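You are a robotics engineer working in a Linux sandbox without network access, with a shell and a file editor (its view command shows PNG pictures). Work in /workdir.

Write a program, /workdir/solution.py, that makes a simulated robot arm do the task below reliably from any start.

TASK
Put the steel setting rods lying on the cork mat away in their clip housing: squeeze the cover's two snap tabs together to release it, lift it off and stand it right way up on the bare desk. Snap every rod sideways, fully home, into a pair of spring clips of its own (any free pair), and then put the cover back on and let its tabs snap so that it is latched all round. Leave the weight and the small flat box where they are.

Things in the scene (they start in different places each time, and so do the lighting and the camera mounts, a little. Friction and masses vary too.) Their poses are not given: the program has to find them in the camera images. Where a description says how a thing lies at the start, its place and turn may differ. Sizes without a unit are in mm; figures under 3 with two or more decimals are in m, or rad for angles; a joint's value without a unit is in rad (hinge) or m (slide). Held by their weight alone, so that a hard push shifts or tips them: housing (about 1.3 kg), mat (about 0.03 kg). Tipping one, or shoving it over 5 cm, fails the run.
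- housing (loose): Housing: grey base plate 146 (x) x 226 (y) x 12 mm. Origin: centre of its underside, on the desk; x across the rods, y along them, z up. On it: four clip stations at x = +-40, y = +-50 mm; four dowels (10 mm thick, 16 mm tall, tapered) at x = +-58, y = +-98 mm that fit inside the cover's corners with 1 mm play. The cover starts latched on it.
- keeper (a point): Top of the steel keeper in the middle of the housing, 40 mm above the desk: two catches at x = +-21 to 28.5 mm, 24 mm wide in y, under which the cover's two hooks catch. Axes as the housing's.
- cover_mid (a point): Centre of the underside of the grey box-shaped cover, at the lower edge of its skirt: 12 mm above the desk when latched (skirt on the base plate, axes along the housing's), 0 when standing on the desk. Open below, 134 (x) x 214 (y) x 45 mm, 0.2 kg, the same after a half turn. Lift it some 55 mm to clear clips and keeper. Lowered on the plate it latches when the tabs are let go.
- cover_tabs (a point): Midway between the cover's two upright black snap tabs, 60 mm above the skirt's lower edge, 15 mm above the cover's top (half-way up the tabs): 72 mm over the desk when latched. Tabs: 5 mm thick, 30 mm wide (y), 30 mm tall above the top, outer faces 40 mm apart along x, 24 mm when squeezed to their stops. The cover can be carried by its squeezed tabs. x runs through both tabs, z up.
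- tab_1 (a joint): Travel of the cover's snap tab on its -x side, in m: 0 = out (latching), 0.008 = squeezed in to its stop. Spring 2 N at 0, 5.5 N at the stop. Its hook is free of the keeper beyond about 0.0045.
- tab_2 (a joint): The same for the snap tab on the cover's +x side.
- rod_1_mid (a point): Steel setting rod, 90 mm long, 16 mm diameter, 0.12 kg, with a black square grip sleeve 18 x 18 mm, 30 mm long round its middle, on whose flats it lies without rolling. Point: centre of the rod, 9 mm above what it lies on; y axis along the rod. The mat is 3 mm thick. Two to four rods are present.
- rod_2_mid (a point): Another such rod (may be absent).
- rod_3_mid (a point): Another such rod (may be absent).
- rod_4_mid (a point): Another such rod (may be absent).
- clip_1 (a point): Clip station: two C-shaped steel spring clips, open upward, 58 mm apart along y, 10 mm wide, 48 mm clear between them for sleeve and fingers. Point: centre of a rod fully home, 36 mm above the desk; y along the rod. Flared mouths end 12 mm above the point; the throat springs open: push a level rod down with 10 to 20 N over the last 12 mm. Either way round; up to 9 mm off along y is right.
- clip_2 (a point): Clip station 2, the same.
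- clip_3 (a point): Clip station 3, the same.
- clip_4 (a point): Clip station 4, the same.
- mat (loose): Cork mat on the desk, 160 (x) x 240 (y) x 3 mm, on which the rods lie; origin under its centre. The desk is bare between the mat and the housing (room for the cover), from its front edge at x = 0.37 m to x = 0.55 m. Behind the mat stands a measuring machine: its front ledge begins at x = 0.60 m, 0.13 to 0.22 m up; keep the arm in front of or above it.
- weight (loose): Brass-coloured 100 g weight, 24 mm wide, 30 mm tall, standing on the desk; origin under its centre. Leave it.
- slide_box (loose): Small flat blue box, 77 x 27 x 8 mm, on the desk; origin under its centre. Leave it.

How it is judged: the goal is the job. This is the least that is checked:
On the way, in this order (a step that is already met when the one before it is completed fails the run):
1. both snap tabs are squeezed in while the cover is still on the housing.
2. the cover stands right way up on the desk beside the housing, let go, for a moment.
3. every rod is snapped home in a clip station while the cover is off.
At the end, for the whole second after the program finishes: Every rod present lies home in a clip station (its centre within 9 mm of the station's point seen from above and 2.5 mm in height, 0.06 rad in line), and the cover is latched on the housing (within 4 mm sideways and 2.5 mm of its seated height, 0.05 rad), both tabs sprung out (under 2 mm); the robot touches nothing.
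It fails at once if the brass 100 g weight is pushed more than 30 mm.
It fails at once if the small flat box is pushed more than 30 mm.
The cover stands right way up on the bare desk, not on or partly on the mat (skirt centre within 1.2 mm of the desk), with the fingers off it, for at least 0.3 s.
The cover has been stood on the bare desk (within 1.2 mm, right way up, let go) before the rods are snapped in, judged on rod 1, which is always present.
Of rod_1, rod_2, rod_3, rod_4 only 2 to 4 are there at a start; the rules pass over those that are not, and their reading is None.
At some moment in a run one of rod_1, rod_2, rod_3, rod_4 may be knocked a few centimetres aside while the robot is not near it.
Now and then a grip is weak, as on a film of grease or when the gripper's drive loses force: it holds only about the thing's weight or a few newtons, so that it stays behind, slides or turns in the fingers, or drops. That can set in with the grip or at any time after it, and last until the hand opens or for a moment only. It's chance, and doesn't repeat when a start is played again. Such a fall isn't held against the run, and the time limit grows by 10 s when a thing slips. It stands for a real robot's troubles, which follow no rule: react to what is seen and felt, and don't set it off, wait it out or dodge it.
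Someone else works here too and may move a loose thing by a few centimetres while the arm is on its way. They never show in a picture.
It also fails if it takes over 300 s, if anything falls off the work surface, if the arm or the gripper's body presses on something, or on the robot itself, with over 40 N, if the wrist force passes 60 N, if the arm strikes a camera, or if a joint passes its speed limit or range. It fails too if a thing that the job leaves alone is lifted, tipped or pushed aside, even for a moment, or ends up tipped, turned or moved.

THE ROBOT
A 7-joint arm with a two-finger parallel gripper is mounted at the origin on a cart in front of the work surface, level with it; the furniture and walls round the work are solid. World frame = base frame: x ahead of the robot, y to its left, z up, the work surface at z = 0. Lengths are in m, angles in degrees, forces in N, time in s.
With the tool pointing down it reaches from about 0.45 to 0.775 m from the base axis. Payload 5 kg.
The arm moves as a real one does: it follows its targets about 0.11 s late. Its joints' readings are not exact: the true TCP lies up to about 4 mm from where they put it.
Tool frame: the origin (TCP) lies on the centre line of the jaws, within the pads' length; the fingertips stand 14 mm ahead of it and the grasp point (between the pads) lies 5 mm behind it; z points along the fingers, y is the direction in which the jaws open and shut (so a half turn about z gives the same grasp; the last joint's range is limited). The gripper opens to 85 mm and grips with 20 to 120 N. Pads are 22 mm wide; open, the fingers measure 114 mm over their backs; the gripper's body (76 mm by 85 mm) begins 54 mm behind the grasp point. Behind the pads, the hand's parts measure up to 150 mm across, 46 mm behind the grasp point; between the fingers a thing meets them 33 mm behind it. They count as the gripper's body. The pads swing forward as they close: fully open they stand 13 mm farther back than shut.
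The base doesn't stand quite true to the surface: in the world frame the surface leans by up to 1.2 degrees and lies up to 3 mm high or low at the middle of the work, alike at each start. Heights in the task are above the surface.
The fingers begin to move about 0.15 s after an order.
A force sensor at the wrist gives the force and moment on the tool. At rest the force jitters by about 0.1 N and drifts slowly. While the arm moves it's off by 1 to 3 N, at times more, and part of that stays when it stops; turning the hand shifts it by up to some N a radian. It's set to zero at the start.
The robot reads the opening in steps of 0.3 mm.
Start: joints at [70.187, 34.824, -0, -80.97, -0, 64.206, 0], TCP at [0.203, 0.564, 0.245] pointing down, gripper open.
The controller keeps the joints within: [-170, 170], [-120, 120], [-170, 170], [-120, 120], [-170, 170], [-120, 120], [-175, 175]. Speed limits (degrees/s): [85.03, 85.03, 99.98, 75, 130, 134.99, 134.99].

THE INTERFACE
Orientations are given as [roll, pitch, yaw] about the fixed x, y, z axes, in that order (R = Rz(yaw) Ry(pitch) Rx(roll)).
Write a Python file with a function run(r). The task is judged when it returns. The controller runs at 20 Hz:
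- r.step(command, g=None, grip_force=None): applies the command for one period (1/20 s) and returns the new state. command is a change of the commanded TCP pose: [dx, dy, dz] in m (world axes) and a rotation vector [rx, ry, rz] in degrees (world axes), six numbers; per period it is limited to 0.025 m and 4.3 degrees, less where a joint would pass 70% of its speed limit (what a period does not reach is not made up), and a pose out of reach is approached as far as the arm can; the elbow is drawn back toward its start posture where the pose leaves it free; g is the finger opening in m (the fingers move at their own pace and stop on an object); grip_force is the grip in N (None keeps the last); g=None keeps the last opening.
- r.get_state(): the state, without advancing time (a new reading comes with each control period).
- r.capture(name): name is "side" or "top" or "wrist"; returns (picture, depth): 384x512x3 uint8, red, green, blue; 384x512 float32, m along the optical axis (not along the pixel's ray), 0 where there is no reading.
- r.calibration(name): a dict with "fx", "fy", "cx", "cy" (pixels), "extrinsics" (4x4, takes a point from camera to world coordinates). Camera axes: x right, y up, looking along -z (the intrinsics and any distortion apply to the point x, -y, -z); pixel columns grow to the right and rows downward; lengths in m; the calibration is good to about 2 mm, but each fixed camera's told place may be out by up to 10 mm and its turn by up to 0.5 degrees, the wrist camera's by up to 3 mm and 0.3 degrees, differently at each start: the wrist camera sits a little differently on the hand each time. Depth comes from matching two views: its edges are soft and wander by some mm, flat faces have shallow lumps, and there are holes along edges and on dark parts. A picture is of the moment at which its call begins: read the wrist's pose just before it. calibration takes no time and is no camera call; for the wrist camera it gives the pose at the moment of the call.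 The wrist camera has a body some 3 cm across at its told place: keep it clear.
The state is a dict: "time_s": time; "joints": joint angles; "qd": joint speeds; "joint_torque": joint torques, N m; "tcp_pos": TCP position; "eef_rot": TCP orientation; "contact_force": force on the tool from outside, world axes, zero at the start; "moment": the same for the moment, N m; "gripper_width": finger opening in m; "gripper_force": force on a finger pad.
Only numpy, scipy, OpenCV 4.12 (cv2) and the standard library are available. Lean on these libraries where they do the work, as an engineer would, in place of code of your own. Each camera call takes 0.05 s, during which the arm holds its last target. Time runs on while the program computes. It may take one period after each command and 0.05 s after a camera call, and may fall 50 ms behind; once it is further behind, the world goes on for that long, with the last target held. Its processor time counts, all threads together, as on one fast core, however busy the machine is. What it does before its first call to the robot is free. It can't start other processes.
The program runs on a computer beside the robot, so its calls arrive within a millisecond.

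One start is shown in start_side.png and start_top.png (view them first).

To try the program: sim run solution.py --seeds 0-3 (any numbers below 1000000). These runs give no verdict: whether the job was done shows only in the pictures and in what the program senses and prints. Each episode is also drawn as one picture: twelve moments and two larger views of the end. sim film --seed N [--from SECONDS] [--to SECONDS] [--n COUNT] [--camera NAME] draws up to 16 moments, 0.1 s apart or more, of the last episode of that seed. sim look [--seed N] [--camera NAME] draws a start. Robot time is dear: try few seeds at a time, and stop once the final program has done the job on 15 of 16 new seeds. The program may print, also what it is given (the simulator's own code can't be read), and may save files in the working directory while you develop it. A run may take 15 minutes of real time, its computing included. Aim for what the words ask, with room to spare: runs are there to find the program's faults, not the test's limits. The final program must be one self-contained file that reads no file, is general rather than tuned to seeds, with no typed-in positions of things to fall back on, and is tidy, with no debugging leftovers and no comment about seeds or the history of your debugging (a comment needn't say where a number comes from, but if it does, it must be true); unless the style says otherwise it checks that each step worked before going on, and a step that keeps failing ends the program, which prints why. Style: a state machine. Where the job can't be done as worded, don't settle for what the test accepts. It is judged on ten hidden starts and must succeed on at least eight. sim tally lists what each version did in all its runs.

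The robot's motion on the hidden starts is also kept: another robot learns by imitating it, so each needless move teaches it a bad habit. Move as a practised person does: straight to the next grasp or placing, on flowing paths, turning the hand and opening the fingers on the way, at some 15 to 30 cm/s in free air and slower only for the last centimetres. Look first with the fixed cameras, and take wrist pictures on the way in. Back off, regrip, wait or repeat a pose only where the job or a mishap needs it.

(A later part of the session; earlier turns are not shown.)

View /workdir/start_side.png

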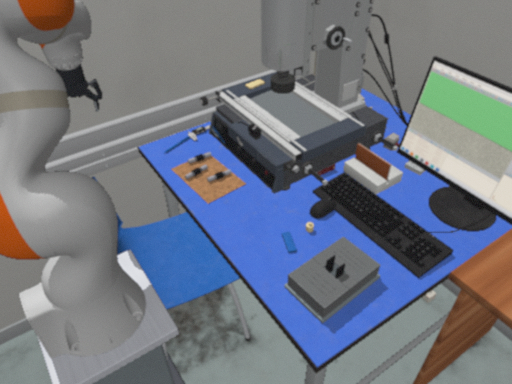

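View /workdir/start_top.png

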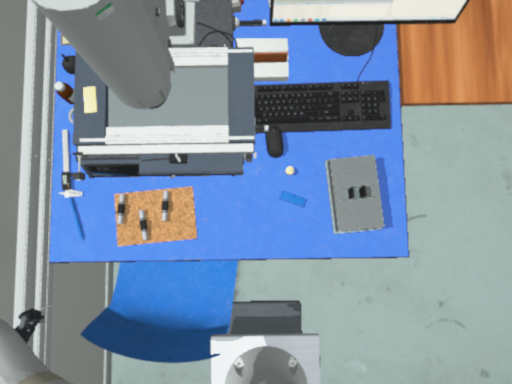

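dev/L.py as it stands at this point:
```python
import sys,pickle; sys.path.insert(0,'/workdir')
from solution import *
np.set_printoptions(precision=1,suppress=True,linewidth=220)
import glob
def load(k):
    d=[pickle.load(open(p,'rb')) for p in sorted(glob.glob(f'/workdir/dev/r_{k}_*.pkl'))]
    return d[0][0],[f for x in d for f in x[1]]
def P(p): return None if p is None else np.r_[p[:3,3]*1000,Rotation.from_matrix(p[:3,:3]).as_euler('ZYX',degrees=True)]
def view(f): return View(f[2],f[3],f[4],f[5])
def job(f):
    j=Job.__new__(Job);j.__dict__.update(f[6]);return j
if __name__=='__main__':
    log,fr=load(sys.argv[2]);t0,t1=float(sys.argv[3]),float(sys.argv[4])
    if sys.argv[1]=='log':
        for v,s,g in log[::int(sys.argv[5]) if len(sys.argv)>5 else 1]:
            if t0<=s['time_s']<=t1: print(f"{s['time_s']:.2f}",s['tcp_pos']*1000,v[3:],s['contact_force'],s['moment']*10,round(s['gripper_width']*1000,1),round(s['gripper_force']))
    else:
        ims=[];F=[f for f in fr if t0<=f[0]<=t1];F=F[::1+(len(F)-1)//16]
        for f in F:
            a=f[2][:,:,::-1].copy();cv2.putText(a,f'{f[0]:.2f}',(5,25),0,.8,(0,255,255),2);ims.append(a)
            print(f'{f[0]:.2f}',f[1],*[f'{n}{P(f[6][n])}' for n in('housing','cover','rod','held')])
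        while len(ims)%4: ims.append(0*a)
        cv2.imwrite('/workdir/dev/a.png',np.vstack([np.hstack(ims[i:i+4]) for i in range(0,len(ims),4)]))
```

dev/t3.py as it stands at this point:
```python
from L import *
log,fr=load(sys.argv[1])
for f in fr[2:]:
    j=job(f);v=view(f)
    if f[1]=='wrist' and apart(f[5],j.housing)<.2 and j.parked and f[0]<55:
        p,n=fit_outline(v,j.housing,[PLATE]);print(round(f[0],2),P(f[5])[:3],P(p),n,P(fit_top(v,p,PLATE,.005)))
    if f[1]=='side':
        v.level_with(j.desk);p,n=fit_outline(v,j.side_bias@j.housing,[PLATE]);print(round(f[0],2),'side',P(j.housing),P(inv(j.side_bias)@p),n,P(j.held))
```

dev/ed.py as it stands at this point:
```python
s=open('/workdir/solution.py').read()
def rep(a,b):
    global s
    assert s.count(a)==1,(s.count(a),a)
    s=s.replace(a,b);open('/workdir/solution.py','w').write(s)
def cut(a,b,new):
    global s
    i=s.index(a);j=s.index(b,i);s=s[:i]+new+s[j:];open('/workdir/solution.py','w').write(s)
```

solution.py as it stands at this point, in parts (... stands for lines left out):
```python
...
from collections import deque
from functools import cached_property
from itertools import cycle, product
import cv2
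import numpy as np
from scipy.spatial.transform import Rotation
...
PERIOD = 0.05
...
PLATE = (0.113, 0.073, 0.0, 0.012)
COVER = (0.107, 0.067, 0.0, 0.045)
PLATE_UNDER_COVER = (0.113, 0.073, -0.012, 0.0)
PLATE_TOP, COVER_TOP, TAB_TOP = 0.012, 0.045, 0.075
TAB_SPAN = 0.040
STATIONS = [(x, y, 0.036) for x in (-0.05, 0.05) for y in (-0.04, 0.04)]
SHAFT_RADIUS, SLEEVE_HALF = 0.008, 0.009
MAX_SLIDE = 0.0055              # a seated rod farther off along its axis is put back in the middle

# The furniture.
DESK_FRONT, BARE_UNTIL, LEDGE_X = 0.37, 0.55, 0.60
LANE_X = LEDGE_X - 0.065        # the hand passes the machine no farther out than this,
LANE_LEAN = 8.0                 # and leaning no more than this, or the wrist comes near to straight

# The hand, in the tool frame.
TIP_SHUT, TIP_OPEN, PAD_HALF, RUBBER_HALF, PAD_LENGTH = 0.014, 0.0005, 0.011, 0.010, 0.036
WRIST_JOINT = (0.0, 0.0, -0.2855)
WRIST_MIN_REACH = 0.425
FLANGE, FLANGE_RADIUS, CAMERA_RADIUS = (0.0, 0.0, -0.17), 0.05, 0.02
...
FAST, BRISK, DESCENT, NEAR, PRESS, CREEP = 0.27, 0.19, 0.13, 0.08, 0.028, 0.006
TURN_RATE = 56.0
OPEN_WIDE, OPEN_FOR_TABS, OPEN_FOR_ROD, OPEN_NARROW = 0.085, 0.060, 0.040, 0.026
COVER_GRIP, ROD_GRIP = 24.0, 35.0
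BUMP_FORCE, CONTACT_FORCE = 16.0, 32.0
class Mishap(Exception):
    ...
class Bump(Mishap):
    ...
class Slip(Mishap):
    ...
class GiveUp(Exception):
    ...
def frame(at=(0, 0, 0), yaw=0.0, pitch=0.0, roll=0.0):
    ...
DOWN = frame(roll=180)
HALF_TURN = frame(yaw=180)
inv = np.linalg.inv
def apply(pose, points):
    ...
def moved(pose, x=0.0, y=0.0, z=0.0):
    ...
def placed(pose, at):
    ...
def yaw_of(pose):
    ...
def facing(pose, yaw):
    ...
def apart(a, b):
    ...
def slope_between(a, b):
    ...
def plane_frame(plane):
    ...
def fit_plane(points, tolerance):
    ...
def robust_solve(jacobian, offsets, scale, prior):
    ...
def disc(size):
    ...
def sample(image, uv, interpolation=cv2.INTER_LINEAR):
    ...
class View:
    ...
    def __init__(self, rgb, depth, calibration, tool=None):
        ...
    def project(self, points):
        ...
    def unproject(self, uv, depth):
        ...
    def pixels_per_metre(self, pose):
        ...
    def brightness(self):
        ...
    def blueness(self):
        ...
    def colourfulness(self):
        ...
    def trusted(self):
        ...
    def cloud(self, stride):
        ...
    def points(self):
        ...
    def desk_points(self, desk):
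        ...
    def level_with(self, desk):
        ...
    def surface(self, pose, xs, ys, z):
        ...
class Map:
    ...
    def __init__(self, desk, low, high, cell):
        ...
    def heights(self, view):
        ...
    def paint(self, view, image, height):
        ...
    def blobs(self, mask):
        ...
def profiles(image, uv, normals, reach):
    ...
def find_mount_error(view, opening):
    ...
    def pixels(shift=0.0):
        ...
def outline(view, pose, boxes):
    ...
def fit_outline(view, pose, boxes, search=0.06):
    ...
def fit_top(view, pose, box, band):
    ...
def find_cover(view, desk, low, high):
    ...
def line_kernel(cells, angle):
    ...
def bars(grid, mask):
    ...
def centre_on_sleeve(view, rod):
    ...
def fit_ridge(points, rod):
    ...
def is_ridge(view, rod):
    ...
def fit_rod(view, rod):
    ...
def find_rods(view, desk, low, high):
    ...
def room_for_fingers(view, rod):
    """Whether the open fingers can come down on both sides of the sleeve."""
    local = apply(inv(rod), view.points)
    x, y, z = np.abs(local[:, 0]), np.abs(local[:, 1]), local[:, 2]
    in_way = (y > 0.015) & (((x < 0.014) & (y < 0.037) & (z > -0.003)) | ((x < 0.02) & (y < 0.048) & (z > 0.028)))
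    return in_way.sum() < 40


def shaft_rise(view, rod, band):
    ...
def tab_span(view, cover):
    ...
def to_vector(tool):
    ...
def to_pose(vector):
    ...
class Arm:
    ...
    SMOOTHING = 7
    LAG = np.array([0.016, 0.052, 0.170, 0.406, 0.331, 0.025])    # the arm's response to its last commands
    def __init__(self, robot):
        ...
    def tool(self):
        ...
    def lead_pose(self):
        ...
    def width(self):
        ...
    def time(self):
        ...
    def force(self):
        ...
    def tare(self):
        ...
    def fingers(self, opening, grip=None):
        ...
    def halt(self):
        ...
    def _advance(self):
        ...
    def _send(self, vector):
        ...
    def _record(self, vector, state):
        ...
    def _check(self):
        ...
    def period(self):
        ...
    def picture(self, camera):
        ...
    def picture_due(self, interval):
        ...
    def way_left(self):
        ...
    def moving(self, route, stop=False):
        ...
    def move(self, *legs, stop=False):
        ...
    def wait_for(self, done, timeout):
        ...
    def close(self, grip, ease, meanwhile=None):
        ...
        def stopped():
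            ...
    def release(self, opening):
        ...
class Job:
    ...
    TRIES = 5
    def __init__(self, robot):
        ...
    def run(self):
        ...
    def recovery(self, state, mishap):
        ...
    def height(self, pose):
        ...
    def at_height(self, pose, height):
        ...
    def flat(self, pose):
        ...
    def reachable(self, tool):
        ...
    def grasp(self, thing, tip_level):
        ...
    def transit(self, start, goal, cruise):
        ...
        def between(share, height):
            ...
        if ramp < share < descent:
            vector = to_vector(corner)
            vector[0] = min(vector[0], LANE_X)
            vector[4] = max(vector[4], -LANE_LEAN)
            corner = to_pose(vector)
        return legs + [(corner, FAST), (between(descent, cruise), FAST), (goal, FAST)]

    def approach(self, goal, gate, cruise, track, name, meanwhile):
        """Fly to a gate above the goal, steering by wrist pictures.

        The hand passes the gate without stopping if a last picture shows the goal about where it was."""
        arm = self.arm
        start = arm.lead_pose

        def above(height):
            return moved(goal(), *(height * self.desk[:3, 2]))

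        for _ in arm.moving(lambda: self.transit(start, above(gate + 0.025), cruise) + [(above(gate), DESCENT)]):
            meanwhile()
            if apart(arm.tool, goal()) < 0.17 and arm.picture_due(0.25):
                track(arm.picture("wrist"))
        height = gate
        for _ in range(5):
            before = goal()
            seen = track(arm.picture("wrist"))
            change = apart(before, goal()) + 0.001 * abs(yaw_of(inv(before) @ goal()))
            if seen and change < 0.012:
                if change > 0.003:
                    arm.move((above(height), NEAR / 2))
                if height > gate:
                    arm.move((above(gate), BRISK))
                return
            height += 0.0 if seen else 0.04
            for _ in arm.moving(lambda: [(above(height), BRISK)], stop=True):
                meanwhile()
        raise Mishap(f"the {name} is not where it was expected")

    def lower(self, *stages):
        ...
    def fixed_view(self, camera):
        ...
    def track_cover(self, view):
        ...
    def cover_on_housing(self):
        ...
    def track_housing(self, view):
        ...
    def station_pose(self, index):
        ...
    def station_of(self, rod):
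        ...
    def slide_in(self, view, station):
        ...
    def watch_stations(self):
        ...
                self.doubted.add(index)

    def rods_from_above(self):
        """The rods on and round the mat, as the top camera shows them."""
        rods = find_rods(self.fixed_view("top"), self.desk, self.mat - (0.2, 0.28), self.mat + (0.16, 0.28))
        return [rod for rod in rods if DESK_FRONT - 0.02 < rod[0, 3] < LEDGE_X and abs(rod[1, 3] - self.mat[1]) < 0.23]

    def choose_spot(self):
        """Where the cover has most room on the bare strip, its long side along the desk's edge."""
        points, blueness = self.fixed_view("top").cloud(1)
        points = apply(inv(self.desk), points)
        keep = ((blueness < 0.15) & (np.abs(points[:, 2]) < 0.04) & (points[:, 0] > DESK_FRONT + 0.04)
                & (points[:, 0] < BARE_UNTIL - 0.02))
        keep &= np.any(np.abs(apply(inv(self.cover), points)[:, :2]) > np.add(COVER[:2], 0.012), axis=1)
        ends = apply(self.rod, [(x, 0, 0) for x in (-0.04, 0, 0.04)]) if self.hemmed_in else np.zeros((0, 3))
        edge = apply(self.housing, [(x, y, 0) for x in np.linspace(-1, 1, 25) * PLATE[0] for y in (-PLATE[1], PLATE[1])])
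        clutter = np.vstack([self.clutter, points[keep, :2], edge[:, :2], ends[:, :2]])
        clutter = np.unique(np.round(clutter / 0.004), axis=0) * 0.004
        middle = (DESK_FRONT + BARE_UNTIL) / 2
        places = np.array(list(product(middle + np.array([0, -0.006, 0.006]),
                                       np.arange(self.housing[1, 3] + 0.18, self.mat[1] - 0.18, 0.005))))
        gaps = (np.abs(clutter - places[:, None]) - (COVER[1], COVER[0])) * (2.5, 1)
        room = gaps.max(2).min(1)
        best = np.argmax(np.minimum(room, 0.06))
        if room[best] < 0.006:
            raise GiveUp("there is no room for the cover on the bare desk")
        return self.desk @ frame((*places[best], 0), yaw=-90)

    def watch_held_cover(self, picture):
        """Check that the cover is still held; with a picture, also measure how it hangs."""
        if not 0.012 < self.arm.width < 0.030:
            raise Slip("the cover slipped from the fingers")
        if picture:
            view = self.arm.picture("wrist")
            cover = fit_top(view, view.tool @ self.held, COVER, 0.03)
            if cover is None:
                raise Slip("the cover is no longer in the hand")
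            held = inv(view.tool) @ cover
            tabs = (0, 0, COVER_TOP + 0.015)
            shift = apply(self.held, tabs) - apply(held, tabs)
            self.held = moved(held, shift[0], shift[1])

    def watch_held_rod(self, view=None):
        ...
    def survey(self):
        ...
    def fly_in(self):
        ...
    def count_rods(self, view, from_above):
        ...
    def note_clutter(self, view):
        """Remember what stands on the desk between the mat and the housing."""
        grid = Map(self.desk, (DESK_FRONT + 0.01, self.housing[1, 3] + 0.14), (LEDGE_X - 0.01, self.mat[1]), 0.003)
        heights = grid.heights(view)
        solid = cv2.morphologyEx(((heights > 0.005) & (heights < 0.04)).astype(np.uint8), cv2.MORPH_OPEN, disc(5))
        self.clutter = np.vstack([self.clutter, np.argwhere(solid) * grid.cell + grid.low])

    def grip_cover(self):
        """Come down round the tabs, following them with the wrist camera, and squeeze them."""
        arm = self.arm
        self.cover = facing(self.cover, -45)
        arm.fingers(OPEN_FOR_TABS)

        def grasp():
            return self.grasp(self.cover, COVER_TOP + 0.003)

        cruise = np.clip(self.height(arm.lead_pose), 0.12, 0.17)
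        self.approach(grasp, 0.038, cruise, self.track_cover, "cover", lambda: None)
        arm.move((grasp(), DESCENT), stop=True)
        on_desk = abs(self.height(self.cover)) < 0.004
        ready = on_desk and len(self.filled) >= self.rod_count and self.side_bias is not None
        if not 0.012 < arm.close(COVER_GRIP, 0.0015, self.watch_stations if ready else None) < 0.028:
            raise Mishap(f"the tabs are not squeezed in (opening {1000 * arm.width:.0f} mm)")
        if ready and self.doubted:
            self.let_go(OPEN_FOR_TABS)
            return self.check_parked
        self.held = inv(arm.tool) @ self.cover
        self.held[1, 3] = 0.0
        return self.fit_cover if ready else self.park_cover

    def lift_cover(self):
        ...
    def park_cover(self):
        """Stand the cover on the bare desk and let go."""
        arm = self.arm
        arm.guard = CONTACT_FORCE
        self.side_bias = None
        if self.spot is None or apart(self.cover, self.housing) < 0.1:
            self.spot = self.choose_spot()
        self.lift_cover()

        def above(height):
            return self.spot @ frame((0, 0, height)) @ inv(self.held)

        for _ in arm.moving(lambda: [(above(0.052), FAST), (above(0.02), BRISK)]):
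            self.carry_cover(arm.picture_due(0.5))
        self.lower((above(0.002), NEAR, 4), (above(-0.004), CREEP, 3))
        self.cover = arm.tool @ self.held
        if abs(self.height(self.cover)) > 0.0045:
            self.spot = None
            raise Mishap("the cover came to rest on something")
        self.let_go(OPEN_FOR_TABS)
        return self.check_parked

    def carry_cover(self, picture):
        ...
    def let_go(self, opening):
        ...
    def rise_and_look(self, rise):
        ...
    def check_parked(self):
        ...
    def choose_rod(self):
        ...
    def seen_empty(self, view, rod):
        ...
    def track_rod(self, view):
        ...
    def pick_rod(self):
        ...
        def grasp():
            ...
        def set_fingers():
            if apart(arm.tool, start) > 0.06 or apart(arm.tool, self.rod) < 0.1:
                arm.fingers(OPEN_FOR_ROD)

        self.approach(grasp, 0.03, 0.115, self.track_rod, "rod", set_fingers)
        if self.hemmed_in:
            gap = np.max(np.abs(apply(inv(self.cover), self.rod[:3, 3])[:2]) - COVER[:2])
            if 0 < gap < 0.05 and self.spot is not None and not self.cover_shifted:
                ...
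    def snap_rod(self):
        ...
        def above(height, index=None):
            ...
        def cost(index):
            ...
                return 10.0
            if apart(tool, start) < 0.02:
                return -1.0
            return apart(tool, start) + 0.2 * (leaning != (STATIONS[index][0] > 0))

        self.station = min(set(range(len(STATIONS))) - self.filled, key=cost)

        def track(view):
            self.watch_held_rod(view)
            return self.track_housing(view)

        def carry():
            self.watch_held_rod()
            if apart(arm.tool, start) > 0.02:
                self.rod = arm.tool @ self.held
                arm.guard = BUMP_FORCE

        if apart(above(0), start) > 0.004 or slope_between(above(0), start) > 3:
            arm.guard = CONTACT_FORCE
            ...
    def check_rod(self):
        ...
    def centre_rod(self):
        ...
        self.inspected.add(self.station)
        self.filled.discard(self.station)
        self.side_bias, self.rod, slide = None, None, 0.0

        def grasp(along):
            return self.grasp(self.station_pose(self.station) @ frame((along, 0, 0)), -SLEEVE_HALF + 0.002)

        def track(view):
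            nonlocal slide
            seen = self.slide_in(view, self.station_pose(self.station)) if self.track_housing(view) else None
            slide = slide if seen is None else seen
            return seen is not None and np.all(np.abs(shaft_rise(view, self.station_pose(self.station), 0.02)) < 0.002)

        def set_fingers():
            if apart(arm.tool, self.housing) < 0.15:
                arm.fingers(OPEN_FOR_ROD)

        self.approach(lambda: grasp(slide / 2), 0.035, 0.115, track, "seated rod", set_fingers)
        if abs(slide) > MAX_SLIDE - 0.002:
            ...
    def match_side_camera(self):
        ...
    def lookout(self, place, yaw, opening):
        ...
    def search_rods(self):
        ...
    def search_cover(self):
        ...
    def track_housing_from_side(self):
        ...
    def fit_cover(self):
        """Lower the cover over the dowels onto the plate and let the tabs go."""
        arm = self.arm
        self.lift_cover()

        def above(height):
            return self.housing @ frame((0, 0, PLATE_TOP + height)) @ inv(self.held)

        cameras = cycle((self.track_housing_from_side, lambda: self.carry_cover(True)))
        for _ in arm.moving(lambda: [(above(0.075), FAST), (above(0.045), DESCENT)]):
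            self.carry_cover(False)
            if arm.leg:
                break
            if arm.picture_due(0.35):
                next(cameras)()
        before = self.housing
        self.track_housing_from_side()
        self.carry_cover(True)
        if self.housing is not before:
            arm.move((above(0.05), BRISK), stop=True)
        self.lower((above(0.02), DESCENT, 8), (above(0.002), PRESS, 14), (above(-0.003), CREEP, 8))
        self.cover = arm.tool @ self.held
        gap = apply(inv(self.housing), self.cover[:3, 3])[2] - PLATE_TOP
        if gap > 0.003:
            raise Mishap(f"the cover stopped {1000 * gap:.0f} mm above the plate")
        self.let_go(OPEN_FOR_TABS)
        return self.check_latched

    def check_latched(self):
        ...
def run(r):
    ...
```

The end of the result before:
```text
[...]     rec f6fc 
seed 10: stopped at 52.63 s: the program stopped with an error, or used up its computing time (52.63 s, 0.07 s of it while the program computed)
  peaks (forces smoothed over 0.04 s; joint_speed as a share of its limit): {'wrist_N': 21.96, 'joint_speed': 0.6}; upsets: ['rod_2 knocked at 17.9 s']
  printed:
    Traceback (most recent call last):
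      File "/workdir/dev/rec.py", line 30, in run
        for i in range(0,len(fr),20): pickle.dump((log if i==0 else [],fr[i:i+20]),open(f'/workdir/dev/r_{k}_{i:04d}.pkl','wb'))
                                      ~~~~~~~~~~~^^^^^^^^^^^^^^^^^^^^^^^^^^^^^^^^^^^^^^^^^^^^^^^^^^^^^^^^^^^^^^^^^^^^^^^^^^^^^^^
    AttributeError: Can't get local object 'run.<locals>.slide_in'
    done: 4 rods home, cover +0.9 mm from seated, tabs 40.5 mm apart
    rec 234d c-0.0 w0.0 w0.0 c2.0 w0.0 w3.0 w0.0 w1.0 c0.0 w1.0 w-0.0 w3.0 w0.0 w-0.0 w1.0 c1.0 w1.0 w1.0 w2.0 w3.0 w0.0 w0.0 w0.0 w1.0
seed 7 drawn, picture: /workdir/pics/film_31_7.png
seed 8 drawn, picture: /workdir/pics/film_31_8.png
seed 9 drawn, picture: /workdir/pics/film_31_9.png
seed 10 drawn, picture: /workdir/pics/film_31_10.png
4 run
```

```bash
cd /workdir; sed -i "s/if k!='arm'/if k not in('arm','slide_in')/" dev/rec.py; sim run dev/rec.py --seeds 9-9 | tail -5; cd dev; cat > t3.py <<'E'
from L import *
log,fr=load(sys.argv[1])
f=[f for f in fr if f[1]=='top' and f[0]>3][0]
j=job(f);v=view(f);v.pose[:2,3]+=j.top_shift;v.level_with(j.desk);print(j.top_shift,P(j.housing),j.mat)
points,b=v.cloud(1);points=apply(inv(j.desk),points)
keep = ((b < 0.15) & (np.abs(points[:, 2]) < 0.04) & (points[:, 0] > DESK_FRONT + 0.04)& (points[:, 0] < BARE_UNTIL - 0.02))
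im=np.zeros((400,1000,3),'u1')
for Q,c in((points[keep],(0,255,0)),(j.clutter,(0,0,255))):
    for p in Q: cv2.circle(im,(int((.5-p[1])*1000),int((.7-p[0])*1000)),1,c)
cv2.imwrite('a.png',np.hstack([im[:384],f[2][:,:,::-1]]))
E
python3 t3.py f6fc
```

View /workdir/dev/a.png

```text
       5.5 s  park_cover
    giving up there is no room for the cover on the bare desk
    rec f6fc 
seed 9 drawn, picture: /workdir/pics/film_32_9.png
1 run
[-0. -0.] [ 567.8 -253.2    3.6    9.7    0.    -0.5] [0.5 0.3]
```

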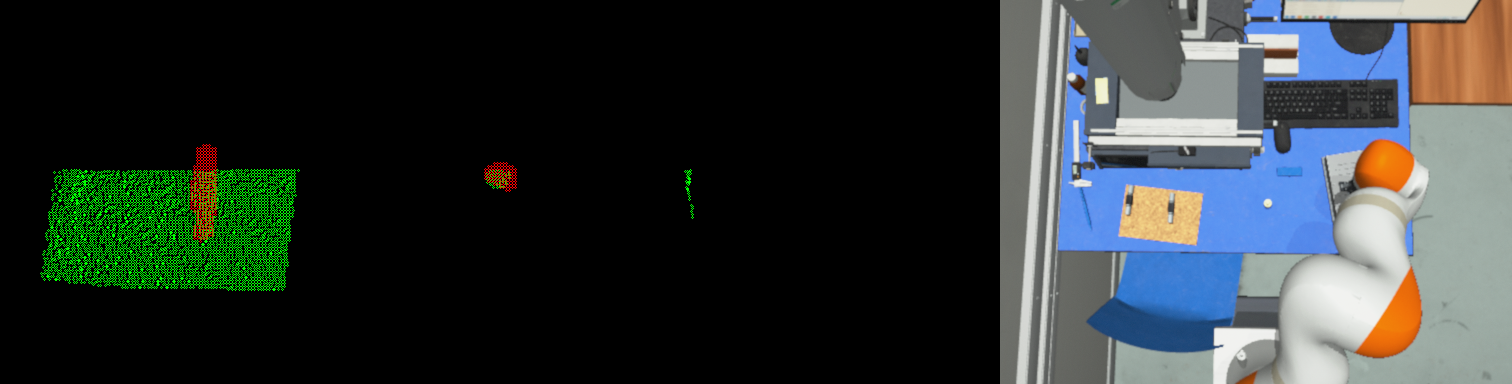

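```bash
cd /workdir/dev; python3 - <<'E'
from ed import *
cut("    def choose_spot(self)","    def watch_held_cover",'''    def obstacles(self):
        """Points on the desk that the cover must keep off, and how little room each of them needs."""
        points, blueness = self.fixed_view("top").cloud(1)
        points = points[(blueness < 0.15) & (np.abs(apply(inv(self.desk), points)[:, 2]) < 0.04)
                        & (points[:, 0] > DESK_FRONT + 0.03) & (points[:, 0] < LEDGE_X - 0.025)]
        points = points[np.any(np.abs(apply(inv(self.cover), points)[:, :2]) > np.add(COVER[:2], 0.015), axis=1)]
        by_mat = points[:, 1] > self.mat[1] - 0.2
        plate = list(product(np.linspace(-1, 1, 25) * PLATE[0], np.linspace(-1, 1, 15) * PLATE[1], [0]))
        worked_on = [points[by_mat], apply(self.housing, plate)]
        if self.hemmed_in:
            worked_on.append(apply(self.rod, [(x, 0, 0) for x in (-0.04, 0, 0.04)]))
        groups = [np.unique(np.round(group[:, :2] / 0.004), axis=0) * 0.004
                  for group in (np.vstack(worked_on), np.vstack([self.clutter, points[~by_mat, :2]]))]
        return np.vstack(groups), np.repeat([1.0, 3.0], [len(group) for group in groups])

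    def choose_spot(self):
        """Where the cover has most room on the bare desk, along the desk's edge or across it."""
        points, modesty = self.obstacles()
        options = []
        for yaw, half in ((-90, (COVER[1], COVER[0])), (0, (COVER[0], COVER[1]))):
            xs = np.arange(DESK_FRONT + 0.007, min(LEDGE_X - 0.008 - 2 * half[0], 0.41), 0.005) + half[0]
            ys = np.arange(self.housing[1, 3] + 0.07 + half[1], self.mat[1] - 0.1 - half[1], 0.005)
            for x in xs:
                across = np.abs(points[:, 0] - x) - half[0]
                along = np.abs(points[:, 1] - ys[:, None]) - half[1]
                room = np.minimum((np.maximum(across, along) * modesty).min(1), 5 * (x - half[0] - DESK_FRONT))
                options += [(min(gap, 0.06) - 0.02 * y, gap, x, y, yaw) for gap, y in zip(room, ys)]
        _, room, x, y, yaw = max(options)
        if room < 0.008:
            raise GiveUp("there is no room for the cover on the bare desk")
        return self.desk @ frame((x, y, 0), yaw)

    def round_ledge(self, start, goal):
        """A pose for the cover to pass through, if it would sweep the machine's ledge on the straight way."""
        first, last = to_vector(start @ DOWN), to_vector(goal @ DOWN)
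        corners = list(product((-COVER[0], COVER[0]), (-COVER[1], COVER[1]), [0]))
        swept = np.vstack([apply(to_pose(first + share * (last - first)), corners) for share in np.linspace(0, 1, 12)])
        if not np.any((swept[:, 0] > LEDGE_X - 0.007) & (swept[:, 1] > self.ledge_end - 0.015)):
            return []
        inner = max(start, goal, key=lambda pose: pose[1, 3])
        reach = apply(inner, corners)[:, :2].max(0) - inner[:2, 3]
        at = np.minimum(inner[:2, 3], (LEDGE_X - 0.012, self.ledge_end - 0.05) - reach)
        return [placed(inner, (*at, (first[2] + last[2]) / 2))]

''')
rep("DESK_FRONT, BARE_UNTIL, LEDGE_X = 0.37, 0.55, 0.60","DESK_FRONT, LEDGE_X = 0.37, 0.60")
rep("(DESK_FRONT + 0.01, self.housing[1, 3] + 0.14), (LEDGE_X - 0.01, self.mat[1]), 0.003)","(DESK_FRONT + 0.01, self.housing[1, 3] + 0.1), (LEDGE_X + 0.01, self.mat[1]), 0.003)")
rep('''        cruise = np.clip(self.height(arm.lead_pose), 0.12, 0.17)
        self.approach(grasp, 0.038, cruise, self.track_cover, "cover", lambda: None)
''','''        def track(view):
            if self.spot is None and self.cover_on_housing():
                self.note_clutter(view)
            return self.track_cover(view)

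        self.approach(grasp, 0.038, np.clip(self.height(arm.lead_pose), 0.12, 0.17), track, "cover")
''')
rep("def approach(self, goal, gate, cruise, track, name, meanwhile):","def approach(self, goal, gate, cruise, track, name, meanwhile=lambda: None):")
rep('''        for _ in arm.moving(lambda: [(above(0.052), FAST), (above(0.02), BRISK)]):
''','''        via = self.via_legs(above(0.052))
        for _ in arm.moving(lambda: via + [(above(0.052), FAST), (above(0.02), BRISK)]):
''')
rep('''        for _ in arm.moving(lambda: [(above(0.075), FAST), (above(0.045), DESCENT)]):
            self.carry_cover(False)
            if arm.leg:
''','''        via = self.via_legs(above(0.075))
        for _ in arm.moving(lambda: via + [(above(0.075), FAST), (above(0.045), DESCENT)]):
            self.carry_cover(False)
            if arm.leg > len(via):
''')
rep('''    def round_ledge(self, start, goal):
        """A pose for the cover to pass through, if it would sweep the machine's ledge on the straight way."""
''','''    def round_ledge(self, tool):
        """An extra leg on the way to the tool pose, if the held cover would otherwise sweep the ledge."""
        start, goal = self.arm.lead_pose @ self.held, tool @ self.held
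''')
rep("        return [placed(inner, (*at, (first[2] + last[2]) / 2))]","        return [(placed(inner, (*at, (first[2] + last[2]) / 2)) @ inv(self.held), FAST)]")
s=open('/workdir/solution.py').read().replace("self.via_legs(","self.round_ledge(");open('/workdir/solution.py','w').write(s)
import ed;ed.s=s
rep("(y < 0.048) & (z > 0.028)","(y < 0.044) & (z > 0.028)")
rep("if 0 < gap < 0.05 and self.spot is not None and not","if 0 < gap < 0.04 and not")
E
cd ..; cat > dev/r.sh <<'E'
cd /workdir; sim run ${2:-dev/rec.py} --seeds $1 | grep -vE "s  (survey|fly_in|grip_cover|park_cover|check_[a-z]*|choose_rod|pick_rod|snap_rod|fit_cover)$|printed:|drawn"
E
sh dev/r.sh 9-9; sh dev/r.sh 11-14
```

```text
seed 9: ran (34.57 s, 0.07 s of it while the program computed)
  peaks (forces smoothed over 0.04 s; joint_speed as a share of its limit): {'wrist_N': 20.42, 'joint_speed': 0.56}
    done: 2 rods home, cover -0.8 mm from seated, tabs 40.0 mm apart
    rec f6fc c-4.0 w-1.0 w-3.0 c2.0 w-1.0 w2.0 w-3.0 w1.0
1 run
seed 11: ran (54.73 s, 0.28 s of it while the program computed)
  peaks (forces smoothed over 0.04 s; joint_speed as a share of its limit): {'wrist_N': 23.83, 'joint_speed': 0.68}; upsets: ['rod_3 knocked at 25.6 s']
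       gate back-off 27.95 rod True 50.7
    done: 4 rods home, cover -1.7 mm from seated, tabs 40.0 mm apart
    rec efd5 c-2.0 w1.0 w1.0 c3.0 w1.0 w3.0 w1.0 w2.0 c3.0 w0.0 w2.0 w3.0 w0.0 w3.0 w3.0 c0.0 w0.0 w1.0 w2.0 w3.0 w-1.0 w1.0 w3.0 w3.0
seed 12: ran (38.18 s, 0.07 s of it while the program computed)
  peaks (forces smoothed over 0.04 s; joint_speed as a share of its limit): {'wrist_N': 22.42, 'joint_speed': 0.59}; upsets: ['rod_1 knocked at 17.6 s']
      25.8 s  centre_rod
    done: 2 rods home, cover +0.1 mm from seated, tabs 39.5 mm apart
    rec adfa c1.0 w9.0 w8.0 c4.0 tNone t7.0 c1.0 w3.0 w3.0
seed 13: ran (35.13 s, 0.08 s of it while the program computed)
  peaks (forces smoothed over 0.04 s; joint_speed as a share of its limit): {'wrist_N': 19.59, 'joint_speed': 0.58}
    done: 2 rods home, cover -1.1 mm from seated, tabs 40.5 mm apart
    rec ec64 c1.0 w1.0 w1.0 c0.0 w2.0 w1.0 w-1.0 w1.0
seed 14: ran (54.7 s, 0.2 s of it while the program computed)
  peaks (forces smoothed over 0.04 s; joint_speed as a share of its limit): {'wrist_N': 19.7, 'joint_speed': 0.56}
       gate back-off 23.37 housing False 4.2
    done: 4 rods home, cover +0.2 mm from seated, tabs 40.0 mm apart
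    rec 99eb c-1.0 w-1.0 w-2.0 c-1.0 w0.0 w0.0 w-1.0 w-2.0 c2.0 w0.0 w0.0 w1.0 w-1.0 w-2.0 w0.0 c2.0 w1.0 w0.0 w2.0 w2.0 w-1.0 w-2.0 w0.0 w0.0
4 run
```

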